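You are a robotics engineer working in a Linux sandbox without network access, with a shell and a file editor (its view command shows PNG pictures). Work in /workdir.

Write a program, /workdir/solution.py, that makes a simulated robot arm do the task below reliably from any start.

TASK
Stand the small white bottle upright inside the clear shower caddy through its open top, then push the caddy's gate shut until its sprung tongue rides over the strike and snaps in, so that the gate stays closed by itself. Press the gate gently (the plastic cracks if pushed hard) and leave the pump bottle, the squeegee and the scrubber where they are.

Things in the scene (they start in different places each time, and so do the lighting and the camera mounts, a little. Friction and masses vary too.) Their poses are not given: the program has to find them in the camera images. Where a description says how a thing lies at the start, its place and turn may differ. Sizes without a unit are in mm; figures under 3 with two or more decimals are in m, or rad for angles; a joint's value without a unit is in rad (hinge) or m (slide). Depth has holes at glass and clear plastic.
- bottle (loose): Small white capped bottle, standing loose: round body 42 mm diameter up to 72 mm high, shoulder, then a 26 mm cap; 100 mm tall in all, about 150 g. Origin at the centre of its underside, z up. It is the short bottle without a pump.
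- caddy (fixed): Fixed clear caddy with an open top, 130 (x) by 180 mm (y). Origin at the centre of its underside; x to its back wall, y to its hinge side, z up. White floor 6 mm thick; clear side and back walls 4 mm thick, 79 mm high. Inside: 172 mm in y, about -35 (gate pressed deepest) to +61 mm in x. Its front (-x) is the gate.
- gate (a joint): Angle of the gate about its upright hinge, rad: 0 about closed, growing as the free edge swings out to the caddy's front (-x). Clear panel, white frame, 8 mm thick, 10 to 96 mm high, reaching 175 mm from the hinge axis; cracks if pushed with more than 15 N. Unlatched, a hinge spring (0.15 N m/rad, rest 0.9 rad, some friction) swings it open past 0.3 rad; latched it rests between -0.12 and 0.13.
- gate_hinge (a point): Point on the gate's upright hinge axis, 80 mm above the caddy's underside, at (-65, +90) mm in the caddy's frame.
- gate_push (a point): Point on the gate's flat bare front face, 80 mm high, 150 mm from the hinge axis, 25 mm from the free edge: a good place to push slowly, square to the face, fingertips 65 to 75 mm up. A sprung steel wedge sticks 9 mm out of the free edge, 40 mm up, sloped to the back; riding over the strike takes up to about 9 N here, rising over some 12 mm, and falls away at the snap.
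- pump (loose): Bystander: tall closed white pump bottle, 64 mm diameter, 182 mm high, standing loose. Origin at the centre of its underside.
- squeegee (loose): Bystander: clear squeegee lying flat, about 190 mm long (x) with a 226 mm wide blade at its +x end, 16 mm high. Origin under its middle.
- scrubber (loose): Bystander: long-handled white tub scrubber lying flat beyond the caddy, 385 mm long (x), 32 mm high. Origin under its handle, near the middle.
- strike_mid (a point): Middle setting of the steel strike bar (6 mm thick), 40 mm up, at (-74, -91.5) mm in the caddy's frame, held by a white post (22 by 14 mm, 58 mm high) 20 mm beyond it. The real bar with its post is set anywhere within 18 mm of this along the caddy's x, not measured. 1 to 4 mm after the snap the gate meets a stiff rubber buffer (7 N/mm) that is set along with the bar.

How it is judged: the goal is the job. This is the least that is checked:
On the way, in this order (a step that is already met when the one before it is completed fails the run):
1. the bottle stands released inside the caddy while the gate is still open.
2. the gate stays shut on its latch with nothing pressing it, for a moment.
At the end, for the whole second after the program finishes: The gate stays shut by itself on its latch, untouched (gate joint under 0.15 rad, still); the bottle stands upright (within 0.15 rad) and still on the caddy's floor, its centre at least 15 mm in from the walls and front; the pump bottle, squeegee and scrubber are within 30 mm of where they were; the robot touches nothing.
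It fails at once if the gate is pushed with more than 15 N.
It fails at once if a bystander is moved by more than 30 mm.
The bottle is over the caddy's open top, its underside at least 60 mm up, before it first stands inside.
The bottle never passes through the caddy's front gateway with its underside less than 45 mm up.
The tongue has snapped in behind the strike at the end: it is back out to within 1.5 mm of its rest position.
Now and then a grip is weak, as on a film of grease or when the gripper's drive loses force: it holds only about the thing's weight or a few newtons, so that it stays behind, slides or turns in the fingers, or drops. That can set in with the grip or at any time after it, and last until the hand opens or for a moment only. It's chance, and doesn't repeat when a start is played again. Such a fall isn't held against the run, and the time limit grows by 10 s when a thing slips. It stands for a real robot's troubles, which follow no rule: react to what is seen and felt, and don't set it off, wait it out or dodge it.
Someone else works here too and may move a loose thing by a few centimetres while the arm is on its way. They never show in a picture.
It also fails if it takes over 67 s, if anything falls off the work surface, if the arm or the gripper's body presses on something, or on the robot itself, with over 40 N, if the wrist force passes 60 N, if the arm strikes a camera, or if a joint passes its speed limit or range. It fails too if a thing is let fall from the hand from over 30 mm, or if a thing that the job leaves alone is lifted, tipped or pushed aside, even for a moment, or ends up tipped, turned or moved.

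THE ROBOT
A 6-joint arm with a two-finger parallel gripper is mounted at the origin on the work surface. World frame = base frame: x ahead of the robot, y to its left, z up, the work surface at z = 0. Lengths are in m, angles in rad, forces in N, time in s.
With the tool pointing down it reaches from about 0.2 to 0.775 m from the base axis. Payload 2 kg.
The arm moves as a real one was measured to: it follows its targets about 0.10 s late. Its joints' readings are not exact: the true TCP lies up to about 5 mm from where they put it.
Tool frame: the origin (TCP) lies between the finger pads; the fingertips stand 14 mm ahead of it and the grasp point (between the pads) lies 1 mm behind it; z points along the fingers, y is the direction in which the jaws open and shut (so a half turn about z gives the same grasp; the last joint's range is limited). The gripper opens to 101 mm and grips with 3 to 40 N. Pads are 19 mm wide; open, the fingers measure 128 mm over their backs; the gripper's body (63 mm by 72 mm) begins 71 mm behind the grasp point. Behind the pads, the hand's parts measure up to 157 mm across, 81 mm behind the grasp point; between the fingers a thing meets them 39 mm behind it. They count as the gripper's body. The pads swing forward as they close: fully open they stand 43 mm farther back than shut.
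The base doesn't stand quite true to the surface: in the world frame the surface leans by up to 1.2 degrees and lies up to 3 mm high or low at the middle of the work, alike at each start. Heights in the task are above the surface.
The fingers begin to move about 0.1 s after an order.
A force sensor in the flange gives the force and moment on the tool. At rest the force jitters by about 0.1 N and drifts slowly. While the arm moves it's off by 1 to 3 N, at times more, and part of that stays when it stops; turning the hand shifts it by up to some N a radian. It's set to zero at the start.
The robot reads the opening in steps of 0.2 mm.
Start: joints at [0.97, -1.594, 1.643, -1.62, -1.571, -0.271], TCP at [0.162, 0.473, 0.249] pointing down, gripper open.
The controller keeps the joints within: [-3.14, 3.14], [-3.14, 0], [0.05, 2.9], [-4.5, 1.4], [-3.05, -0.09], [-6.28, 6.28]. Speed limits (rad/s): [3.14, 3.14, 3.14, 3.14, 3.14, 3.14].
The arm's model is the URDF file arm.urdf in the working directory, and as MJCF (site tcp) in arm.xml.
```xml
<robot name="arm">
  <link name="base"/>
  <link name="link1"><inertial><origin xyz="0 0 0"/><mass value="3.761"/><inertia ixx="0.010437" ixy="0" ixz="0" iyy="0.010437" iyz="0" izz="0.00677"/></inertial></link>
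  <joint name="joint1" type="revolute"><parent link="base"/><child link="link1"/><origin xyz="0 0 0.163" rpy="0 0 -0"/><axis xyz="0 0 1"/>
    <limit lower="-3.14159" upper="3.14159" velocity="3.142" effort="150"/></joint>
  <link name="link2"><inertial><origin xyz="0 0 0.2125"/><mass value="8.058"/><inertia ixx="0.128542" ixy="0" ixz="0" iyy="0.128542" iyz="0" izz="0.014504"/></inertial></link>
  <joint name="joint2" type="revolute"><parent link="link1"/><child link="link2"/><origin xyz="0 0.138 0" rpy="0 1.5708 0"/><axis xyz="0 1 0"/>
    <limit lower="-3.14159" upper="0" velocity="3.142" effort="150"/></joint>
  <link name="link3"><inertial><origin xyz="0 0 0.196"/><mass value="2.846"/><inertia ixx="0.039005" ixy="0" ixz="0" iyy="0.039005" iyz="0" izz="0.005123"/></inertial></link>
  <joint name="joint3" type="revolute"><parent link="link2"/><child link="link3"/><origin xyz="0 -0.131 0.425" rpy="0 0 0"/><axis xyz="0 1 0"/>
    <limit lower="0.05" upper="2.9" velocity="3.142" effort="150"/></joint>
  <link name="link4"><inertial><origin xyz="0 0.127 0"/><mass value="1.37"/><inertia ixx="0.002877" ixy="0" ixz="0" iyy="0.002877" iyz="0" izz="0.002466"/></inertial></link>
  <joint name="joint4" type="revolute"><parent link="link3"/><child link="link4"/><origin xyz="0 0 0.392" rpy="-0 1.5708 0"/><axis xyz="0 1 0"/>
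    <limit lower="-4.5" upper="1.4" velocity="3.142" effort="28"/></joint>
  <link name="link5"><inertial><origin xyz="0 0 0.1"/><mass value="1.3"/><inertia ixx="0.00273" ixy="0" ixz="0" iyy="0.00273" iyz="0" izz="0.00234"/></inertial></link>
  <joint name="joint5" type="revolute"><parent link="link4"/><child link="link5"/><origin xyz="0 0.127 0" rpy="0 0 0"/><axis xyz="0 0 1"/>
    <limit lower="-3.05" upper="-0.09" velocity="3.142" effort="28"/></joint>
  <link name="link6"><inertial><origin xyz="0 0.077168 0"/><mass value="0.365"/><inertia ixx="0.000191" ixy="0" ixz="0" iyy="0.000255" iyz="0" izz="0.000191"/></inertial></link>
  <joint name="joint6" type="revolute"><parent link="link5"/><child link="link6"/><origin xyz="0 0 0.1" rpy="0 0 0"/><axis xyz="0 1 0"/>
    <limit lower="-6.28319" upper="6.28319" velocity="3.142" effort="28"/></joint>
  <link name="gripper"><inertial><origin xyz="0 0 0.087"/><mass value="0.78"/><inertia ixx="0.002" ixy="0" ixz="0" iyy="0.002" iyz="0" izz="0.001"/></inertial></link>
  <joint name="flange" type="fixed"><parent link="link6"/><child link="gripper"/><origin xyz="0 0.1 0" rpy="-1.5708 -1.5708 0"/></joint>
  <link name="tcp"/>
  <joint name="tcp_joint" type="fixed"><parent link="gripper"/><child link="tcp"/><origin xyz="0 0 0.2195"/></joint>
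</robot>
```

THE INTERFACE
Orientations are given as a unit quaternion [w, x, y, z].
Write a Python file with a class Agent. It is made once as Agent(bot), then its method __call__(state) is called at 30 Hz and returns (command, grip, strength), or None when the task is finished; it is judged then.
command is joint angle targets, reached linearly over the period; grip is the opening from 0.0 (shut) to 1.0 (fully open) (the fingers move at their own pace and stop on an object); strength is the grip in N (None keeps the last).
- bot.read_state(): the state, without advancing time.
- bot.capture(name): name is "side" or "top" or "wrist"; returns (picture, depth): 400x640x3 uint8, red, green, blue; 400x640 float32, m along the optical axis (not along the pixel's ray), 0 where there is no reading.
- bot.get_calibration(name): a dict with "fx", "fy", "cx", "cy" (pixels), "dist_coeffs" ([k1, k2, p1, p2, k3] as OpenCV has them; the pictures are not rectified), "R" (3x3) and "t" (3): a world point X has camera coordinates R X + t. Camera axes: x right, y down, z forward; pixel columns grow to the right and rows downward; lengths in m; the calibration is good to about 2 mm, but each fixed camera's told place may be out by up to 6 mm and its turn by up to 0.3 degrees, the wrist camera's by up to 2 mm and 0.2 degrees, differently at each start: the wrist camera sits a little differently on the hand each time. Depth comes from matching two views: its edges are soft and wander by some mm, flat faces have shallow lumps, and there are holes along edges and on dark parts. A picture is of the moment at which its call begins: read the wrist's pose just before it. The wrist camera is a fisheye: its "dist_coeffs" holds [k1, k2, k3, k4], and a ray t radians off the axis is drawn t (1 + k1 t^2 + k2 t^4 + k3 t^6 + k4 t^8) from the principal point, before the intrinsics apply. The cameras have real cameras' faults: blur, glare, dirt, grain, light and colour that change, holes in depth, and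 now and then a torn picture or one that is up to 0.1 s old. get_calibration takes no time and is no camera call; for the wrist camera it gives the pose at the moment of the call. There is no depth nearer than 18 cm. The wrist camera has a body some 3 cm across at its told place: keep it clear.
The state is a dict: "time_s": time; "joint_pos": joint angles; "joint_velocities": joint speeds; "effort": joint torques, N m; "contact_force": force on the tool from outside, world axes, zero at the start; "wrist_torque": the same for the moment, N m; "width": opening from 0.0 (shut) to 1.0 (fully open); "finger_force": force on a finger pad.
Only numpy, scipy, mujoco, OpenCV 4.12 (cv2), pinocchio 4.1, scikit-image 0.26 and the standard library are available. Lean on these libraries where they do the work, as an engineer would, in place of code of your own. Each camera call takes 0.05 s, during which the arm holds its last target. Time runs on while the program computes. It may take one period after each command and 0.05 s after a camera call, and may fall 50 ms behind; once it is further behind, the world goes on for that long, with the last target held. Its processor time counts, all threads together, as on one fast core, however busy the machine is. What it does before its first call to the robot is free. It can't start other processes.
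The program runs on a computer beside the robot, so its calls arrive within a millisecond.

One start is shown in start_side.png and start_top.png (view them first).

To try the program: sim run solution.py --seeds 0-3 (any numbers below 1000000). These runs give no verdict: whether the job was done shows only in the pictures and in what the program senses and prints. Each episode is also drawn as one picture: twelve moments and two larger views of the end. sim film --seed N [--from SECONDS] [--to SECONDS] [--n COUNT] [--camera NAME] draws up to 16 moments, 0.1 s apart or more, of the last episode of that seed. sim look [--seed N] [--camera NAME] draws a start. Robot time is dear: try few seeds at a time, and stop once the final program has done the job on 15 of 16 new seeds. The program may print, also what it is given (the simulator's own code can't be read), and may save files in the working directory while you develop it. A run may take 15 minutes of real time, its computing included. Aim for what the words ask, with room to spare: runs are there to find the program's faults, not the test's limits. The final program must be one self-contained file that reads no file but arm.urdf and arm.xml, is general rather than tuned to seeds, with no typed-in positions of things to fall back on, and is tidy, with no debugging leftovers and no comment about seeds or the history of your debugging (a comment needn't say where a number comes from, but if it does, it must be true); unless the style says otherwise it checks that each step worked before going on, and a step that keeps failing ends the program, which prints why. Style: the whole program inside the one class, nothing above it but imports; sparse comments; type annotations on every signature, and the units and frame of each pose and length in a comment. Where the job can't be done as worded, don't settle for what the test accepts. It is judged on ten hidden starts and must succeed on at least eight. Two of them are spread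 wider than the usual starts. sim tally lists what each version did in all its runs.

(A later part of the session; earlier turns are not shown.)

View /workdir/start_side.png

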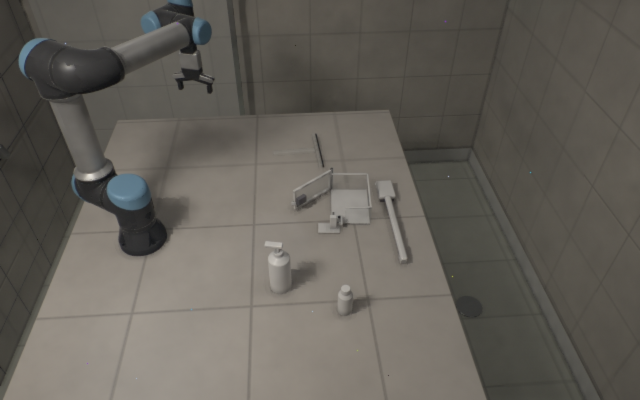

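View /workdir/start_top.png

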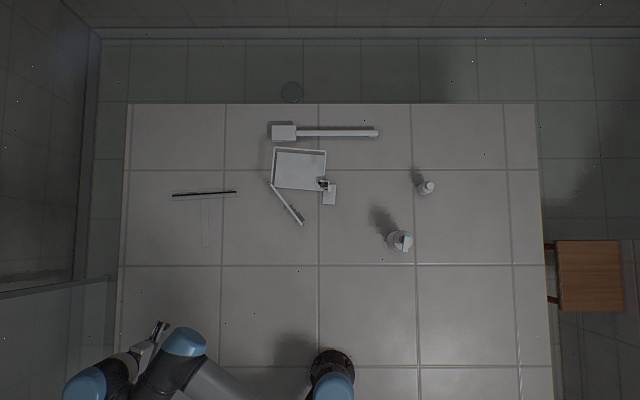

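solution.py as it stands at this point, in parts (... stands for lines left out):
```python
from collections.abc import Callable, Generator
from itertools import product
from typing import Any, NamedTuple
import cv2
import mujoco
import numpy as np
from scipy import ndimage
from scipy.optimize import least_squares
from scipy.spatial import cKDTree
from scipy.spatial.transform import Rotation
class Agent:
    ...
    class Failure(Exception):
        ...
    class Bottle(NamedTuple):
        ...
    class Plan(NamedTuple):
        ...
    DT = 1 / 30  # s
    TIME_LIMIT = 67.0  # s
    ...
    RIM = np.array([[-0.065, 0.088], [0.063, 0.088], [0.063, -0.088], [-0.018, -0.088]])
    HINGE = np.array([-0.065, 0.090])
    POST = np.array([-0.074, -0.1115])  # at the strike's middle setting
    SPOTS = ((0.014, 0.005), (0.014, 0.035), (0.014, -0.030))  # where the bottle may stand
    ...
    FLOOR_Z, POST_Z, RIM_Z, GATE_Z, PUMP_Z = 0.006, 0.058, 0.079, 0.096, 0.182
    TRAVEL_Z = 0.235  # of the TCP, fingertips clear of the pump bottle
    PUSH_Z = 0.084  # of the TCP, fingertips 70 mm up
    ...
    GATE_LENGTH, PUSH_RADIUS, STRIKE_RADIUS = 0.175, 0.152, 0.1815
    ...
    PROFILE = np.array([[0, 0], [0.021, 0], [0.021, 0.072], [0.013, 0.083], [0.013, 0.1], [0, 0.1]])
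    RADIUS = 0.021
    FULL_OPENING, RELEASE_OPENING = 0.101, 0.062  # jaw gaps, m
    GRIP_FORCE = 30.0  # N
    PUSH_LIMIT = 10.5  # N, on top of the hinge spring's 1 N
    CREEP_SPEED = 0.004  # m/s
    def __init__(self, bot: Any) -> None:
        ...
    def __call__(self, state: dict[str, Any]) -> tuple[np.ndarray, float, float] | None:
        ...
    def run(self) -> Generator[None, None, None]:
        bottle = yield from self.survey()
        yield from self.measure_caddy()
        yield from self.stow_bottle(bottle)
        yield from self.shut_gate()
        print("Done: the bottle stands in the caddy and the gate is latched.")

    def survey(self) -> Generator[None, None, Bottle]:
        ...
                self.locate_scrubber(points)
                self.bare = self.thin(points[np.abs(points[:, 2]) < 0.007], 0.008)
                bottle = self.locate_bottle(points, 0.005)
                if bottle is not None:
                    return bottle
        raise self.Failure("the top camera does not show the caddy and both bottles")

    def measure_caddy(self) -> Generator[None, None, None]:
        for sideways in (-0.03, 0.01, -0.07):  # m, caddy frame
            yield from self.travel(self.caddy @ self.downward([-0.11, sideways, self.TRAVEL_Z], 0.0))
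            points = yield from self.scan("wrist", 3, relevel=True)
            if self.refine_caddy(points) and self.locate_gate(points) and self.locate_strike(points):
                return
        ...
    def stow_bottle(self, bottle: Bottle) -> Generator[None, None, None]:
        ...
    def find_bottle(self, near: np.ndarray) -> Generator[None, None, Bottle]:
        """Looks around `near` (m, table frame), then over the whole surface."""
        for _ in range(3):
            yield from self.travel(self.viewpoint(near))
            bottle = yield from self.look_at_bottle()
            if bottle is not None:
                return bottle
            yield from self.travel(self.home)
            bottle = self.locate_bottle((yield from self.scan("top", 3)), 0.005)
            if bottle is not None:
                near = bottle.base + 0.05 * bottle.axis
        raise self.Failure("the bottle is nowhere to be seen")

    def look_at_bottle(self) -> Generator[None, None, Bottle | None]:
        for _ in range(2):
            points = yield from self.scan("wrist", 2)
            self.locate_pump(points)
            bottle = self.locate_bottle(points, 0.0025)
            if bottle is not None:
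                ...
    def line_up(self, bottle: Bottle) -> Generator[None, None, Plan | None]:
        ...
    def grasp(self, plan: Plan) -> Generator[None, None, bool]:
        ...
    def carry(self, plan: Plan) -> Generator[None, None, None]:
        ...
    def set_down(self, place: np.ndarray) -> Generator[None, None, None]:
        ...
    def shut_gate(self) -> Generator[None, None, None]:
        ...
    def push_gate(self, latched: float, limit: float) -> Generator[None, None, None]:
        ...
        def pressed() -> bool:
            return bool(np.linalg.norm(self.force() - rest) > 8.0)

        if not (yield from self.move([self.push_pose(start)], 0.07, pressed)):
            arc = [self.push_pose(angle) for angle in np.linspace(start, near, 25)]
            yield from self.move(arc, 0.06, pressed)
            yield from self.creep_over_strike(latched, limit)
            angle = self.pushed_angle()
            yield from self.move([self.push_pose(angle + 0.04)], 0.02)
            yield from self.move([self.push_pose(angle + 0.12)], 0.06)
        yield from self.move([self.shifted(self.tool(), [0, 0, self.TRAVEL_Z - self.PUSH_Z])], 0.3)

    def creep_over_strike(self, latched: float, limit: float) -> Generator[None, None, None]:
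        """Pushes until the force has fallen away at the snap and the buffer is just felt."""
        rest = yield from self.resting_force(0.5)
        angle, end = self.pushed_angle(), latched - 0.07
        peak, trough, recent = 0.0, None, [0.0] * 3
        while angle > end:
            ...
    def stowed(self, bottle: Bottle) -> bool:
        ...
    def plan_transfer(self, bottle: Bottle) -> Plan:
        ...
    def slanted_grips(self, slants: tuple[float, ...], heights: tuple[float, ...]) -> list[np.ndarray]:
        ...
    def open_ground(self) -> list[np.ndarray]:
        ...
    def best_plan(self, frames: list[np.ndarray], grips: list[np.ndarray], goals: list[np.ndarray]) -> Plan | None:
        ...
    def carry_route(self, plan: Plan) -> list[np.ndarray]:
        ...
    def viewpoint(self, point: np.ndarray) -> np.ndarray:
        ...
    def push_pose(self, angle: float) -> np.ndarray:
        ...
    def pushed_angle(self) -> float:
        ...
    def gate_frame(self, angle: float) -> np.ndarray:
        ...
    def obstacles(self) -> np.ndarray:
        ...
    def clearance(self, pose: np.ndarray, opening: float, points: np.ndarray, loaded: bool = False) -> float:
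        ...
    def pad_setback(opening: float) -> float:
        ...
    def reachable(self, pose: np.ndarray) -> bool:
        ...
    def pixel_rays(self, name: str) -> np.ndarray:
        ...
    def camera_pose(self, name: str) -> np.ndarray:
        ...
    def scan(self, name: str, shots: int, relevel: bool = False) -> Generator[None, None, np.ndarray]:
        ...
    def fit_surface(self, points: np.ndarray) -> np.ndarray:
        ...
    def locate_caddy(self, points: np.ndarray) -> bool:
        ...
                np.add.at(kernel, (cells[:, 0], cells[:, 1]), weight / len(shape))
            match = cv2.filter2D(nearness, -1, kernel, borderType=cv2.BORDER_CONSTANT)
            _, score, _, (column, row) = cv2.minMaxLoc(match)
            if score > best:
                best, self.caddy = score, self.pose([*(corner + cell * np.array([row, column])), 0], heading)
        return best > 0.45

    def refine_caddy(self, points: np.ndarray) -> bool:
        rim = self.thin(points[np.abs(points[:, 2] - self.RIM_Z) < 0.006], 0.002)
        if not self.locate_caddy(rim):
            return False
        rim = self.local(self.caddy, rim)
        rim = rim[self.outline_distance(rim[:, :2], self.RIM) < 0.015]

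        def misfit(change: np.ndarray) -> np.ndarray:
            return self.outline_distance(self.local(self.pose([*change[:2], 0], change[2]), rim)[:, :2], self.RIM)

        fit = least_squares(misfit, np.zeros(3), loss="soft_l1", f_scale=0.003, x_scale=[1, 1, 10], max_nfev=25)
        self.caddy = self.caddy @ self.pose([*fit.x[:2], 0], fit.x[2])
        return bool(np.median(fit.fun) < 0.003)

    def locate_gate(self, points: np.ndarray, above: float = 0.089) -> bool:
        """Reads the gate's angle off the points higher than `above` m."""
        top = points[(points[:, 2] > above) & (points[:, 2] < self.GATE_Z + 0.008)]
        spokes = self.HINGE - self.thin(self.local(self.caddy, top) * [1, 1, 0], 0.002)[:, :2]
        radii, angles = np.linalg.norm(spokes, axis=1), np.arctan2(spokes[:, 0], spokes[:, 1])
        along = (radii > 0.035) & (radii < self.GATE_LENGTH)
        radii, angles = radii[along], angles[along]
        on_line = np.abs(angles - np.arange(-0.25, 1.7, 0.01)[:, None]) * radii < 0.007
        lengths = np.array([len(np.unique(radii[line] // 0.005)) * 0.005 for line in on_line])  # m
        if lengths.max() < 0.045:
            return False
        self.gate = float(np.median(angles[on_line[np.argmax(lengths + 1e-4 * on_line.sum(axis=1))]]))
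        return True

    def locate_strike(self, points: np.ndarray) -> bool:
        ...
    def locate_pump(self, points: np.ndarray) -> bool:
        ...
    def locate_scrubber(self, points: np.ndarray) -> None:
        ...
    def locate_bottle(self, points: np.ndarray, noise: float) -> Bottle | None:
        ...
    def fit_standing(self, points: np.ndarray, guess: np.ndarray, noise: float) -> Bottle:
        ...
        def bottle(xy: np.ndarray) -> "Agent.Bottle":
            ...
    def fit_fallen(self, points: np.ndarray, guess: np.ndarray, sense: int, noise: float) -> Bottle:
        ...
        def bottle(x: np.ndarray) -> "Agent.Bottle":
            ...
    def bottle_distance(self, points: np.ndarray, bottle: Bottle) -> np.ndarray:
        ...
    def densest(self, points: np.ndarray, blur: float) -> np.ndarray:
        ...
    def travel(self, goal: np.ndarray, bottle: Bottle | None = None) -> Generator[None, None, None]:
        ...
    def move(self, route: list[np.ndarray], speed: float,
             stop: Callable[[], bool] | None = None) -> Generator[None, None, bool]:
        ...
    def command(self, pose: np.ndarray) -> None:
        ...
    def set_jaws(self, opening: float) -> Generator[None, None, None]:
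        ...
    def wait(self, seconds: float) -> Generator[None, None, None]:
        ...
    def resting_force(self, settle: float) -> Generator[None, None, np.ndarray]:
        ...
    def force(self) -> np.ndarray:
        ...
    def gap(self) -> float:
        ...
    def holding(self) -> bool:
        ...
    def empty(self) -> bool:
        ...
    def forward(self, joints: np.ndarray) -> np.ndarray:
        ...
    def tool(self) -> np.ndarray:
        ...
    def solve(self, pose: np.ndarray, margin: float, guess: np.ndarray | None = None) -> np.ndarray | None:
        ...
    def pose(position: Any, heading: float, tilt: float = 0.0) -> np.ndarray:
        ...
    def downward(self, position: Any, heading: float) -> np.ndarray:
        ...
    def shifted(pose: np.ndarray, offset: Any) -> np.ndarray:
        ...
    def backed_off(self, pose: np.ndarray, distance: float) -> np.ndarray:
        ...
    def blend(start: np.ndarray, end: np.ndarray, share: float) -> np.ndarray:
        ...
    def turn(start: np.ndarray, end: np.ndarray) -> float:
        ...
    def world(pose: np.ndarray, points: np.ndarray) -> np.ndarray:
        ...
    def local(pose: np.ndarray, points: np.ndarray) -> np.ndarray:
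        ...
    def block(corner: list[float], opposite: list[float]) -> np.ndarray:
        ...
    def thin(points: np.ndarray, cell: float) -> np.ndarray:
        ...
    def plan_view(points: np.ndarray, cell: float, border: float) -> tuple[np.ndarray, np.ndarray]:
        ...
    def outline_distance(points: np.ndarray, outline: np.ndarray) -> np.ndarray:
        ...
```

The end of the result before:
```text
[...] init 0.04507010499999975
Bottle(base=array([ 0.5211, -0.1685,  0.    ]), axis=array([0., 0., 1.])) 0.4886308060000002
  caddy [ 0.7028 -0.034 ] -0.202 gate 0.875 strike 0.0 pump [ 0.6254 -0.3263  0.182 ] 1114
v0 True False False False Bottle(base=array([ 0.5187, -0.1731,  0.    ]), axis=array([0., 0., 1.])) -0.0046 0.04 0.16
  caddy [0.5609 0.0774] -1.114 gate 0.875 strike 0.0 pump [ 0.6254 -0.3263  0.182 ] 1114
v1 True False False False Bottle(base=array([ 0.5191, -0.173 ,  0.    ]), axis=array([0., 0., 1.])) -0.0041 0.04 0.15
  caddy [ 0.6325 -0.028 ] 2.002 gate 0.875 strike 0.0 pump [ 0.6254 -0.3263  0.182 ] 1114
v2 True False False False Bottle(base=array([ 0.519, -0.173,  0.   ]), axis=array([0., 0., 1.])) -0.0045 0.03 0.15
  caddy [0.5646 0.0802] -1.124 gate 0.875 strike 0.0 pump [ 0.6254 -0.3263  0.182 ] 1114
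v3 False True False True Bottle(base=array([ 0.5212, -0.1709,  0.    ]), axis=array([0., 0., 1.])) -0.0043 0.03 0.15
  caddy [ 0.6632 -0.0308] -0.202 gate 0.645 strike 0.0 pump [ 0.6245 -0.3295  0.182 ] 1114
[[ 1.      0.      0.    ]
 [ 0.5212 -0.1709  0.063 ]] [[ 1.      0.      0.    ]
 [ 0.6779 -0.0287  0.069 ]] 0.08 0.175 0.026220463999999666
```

```bash
cd /workdir; python3 - <<'E'
s=open('solution.py').read()
a=s.index('    def refine_caddy'); b=s.index('    def locate_gate')
s=s[:a]+'''    def refine_caddy(self, points: np.ndarray) -> bool:
        """Fits the rim closely; the fit is kept only if all three walls bear it out."""
        rim = self.local(self.caddy, self.thin(points[np.abs(points[:, 2] - self.RIM_Z) < 0.006], 0.002))
        rim = rim[self.outline_distance(rim[:, :2], self.RIM) < 0.028] * [1, 1, 0]
        if len(rim) < 100:
            return False

        def misfit(change: np.ndarray) -> np.ndarray:
            return self.outline_distance(self.local(self.pose([*change[:2], 0], change[2]), rim)[:, :2], self.RIM)

        fit = least_squares(misfit, np.zeros(3), loss="cauchy", f_scale=0.004, x_scale=[0.01, 0.01, 0.1], max_nfev=40)
        correction = self.pose([*fit.x[:2], 0], fit.x[2])
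        seen = cKDTree(self.local(correction, rim))
        for a, b in zip(self.RIM, self.RIM[1:]):
            if np.mean(seen.query(self.block([*a, 0], [*b, 0]))[0] < 0.003) < 0.5:
                return False
        self.caddy = self.caddy @ correction
        return True

'''+s[b:]
open('solution.py','w').write(s)
E
cat > wrap.txt <<'E'

import pickle,time
np.set_printoptions(precision=4,suppress=True)
Base=Agent
class Spy:
    def __init__(s,b): s.b=b; s.rec=[]; s.read_state=b.read_state; s.get_calibration=b.get_calibration
    def capture(s,n):
        st=s.b.read_state(); c=s.b.get_calibration(n); im,d=s.b.capture(n); s.rec.append(dict(n=n,c=c,im=im,d=d,st=st)); return im,d
class Agent(Base):
    def __init__(s,bot):
        s.log=[]; s.phase=''; super().__init__(Spy(bot))
    def __call__(s,st):
        try: r=super().__call__(st)
        except Exception:
            import traceback; print(traceback.format_exc()); r=None
        s.log.append(dict(st,phase=s.phase,tool=s.tool(),act=np.linalg.inv(s.table)@s.forward(st['joint_pos']),ang=s.pushed_angle()))
        if r is None:
            f=f'data/r_{time.time():.2f}.pkl'; print(f); pickle.dump((s.bot.rec,s.log,dict(caddy=s.caddy,strike=s.strike,table=s.table,pump=s.pump,scrubber=s.scrubber,bare=s.bare,gate=getattr(s,'g0',0))),open(f,'wb'))
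        return r
def _w(n,fmt=None):
    def f(s,*a,**k):
        old=s.phase; s.phase=n
        r=yield from getattr(Base,n)(s,*a,**k)
        s.phase=old
        if n=='measure_caddy': s.g0=s.gate
        if fmt: print(f"{s.state['time_s']:.1f} {n}",fmt(s,r))
        return r
    setattr(Agent,n,f)
_w('measure_caddy',lambda s,r:f"{s.caddy[:2,3]} {np.arctan2(s.caddy[1,0],s.caddy[0,0]):.2f} gate {s.gate:.2f} strike {s.strike:.4f} pump {s.local(s.caddy,s.pump[0])[:2]}")
_w('look_at_bottle',lambda s,r:r and f"{s.local(s.caddy,r.base)} {r.axis if r.axis[2]<1 else ''}")
_w('grasp',lambda s,r:f"{r} {s.gap():.4f} {s.state['finger_force']:.1f}")
_w('carry');_w('push_gate');_w('creep_over_strike',lambda s,r:f"{s.pushed_angle()+s.strike/.1815:.3f}")
_w('set_down',lambda s,r:f"{s.tool()[2,3]:.4f}")
_w('shut_gate',lambda s,r:f"gate {s.gate:.3f} vs {-s.strike/.1815:.3f}")
E
cat > go.sh <<'E'
cat solution.py wrap.txt $2 > dev.py; sim run dev.py --seeds $1
E
sh go.sh 2-4
```

```text
seed 2: ran (29.53 s, 0.6 s of it while the program computed)
  peaks (forces smoothed over 0.04 s; joint_speed as a share of its limit): {'wrist_N': 24.57, 'joint_speed': 0.5}; upsets: ['bottle was moved 19 mm at 4.4 s']
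  printed:
    2.7 measure_caddy [0.6113 0.0367] -0.22 gate 0.79 strike 0.0041 pump [ 0.0379 -0.3295]
    4.0 look_at_bottle [-0.0662 -0.2565  0.    ] 
    5.2 look_at_bottle [-0.0473 -0.2607  0.    ] 
    6.1 look_at_bottle [-0.0471 -0.2607  0.    ] 
    7.7 grasp True 0.0406 29.3
    11.1 set_down 0.0683
    13.4 look_at_bottle [0.0157 0.0019 0.006 ] 
    25.0 creep_over_strike -0.024
    28.1 look_at_bottle [0.0161 0.0017 0.006 ] 
    28.1 shut_gate gate -0.031 vs -0.023
    Done: the bottle stands in the caddy and the gate is latched.
    data/r_1799188035.98.pkl
seed 3: ran (28.45 s, 0.42 s of it while the program computed)
  peaks (forces smoothed over 0.04 s; joint_speed as a share of its limit): {'wrist_N': 24.52, 'joint_speed': 0.49}; upsets: ['bottle was moved 25 mm at 2.1 s']
  printed:
    2.8 measure_caddy [ 0.6327 -0.0389] -0.00 gate 1.05 strike -0.0145 pump [-0.2027 -0.152 ]
    3.9 look_at_bottle [-0.0047 -0.1333  0.    ] 
    5.5 look_at_bottle [-0.0048 -0.1326  0.    ] 
    7.0 grasp True 0.0406 29.4
    10.4 set_down 0.0668
    12.7 look_at_bottle [0.0149 0.0035 0.006 ] 
    24.0 creep_over_strike -0.004
    27.1 look_at_bottle [0.0161 0.003  0.006 ] 
    27.1 shut_gate gate 0.076 vs 0.080
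    Done: the bottle stands in the caddy and the gate is latched.
    data/r_1799188032.76.pkl
seed 4: ran (28.52 s, 0.69 s of it while the program computed)
  peaks (forces smoothed over 0.04 s; joint_speed as a share of its limit): {'wrist_N': 18.87, 'joint_speed': 0.49}
  printed:
    3.1 measure_caddy [ 0.7046 -0.0378] -0.22 gate 0.87 strike 0.0040 pump [-0.0134 -0.2988]
    4.4 look_at_bottle [-0.15   -0.1717  0.    ] 
    5.5 look_at_bottle [-0.1495 -0.1709  0.    ] 
    7.1 grasp True 0.0408 28.9
    10.4 set_down 0.0683
    12.6 look_at_bottle [0.0153 0.0036 0.006 ] 
    24.0 creep_over_strike -0.013
    27.2 look_at_bottle [0.0159 0.0033 0.006 ] 
    27.2 shut_gate gate -0.026 vs -0.022
    Done: the bottle stands in the caddy and the gate is latched.
    data/r_1799188035.40.pkl
seed 2 drawn, picture: /workdir/pics/film_6_2.png
seed 3 drawn, picture: /workdir/pics/film_6_3.png
seed 4 drawn, picture: /workdir/pics/film_6_4.png
3 run
```

```bash
cd /workdir; python3 -c "import matplotlib; print(matplotlib.__version__)"; cat > tr.py <<'E'
import sys,glob,pickle,numpy as np,cv2
def plot(series,lo,hi,title,W=900,H=260):
    o=np.full((H,W,3),255,'u1')
    for v in range(lo,hi+1):
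        if v%5==0: y=int(H-(v-lo)/(hi-lo)*H); cv2.line(o,(0,y),(W,y),(200,200,200)); cv2.putText(o,str(v),(0,y),0,.4,(0,0,0))
    for s,c in zip(series,[(0,0,255),(0,150,0),(255,0,0),(0,0,0),(200,0,200)]):
        cv2.polylines(o,[np.c_[np.linspace(0,W,len(s)),H-(np.array(s)-lo)/(hi-lo)*H].astype('i4')],False,c)
    cv2.putText(o,title,(40,14),0,.5,(0,0,0)); cv2.rectangle(o,(0,0),(W-1,H-1),(0,0,0)); return o
rows=[]
for f in sorted(glob.glob('data/r_*'))[-int(sys.argv[1]):]:
    rec,log,x=pickle.load(open(f,'rb'))
    L=[s for s in log if s['phase'] in('grasp','carry','set_down')] or log; F=np.array([s['contact_force'] for s in L]);F-=F[0]
    a=plot([*F.T,[s['finger_force']/2 for s in L],[s['act'][2,3]*100 for s in L]],-8,28,f)
    L=[s for s in log if s['phase'] in('push_gate','creep_over_strike')] or log; F=np.array([s['contact_force'] for s in L]);F-=F[-30]
    F=np.array([-f@s['tool'][:3,:3] for f,s in zip(F,L)])
    rows.append(np.hstack([a,plot([*F.T,[(s['ang']+x['strike']/.1815)*152 for s in L]],-6,16,'gate')]))
cv2.imwrite('m.png',np.vstack(rows))
E
python3 tr.py 3
```

View /workdir/m.png

View /workdir/pics/film_6_3.png

```text
Traceback (most recent call last):
  File "<string>", line 1, in <module>
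    import matplotlib; print(matplotlib.__version__)
    ^^^^^^^^^^^^^^^^^
ModuleNotFoundError: No module named 'matplotlib'
```

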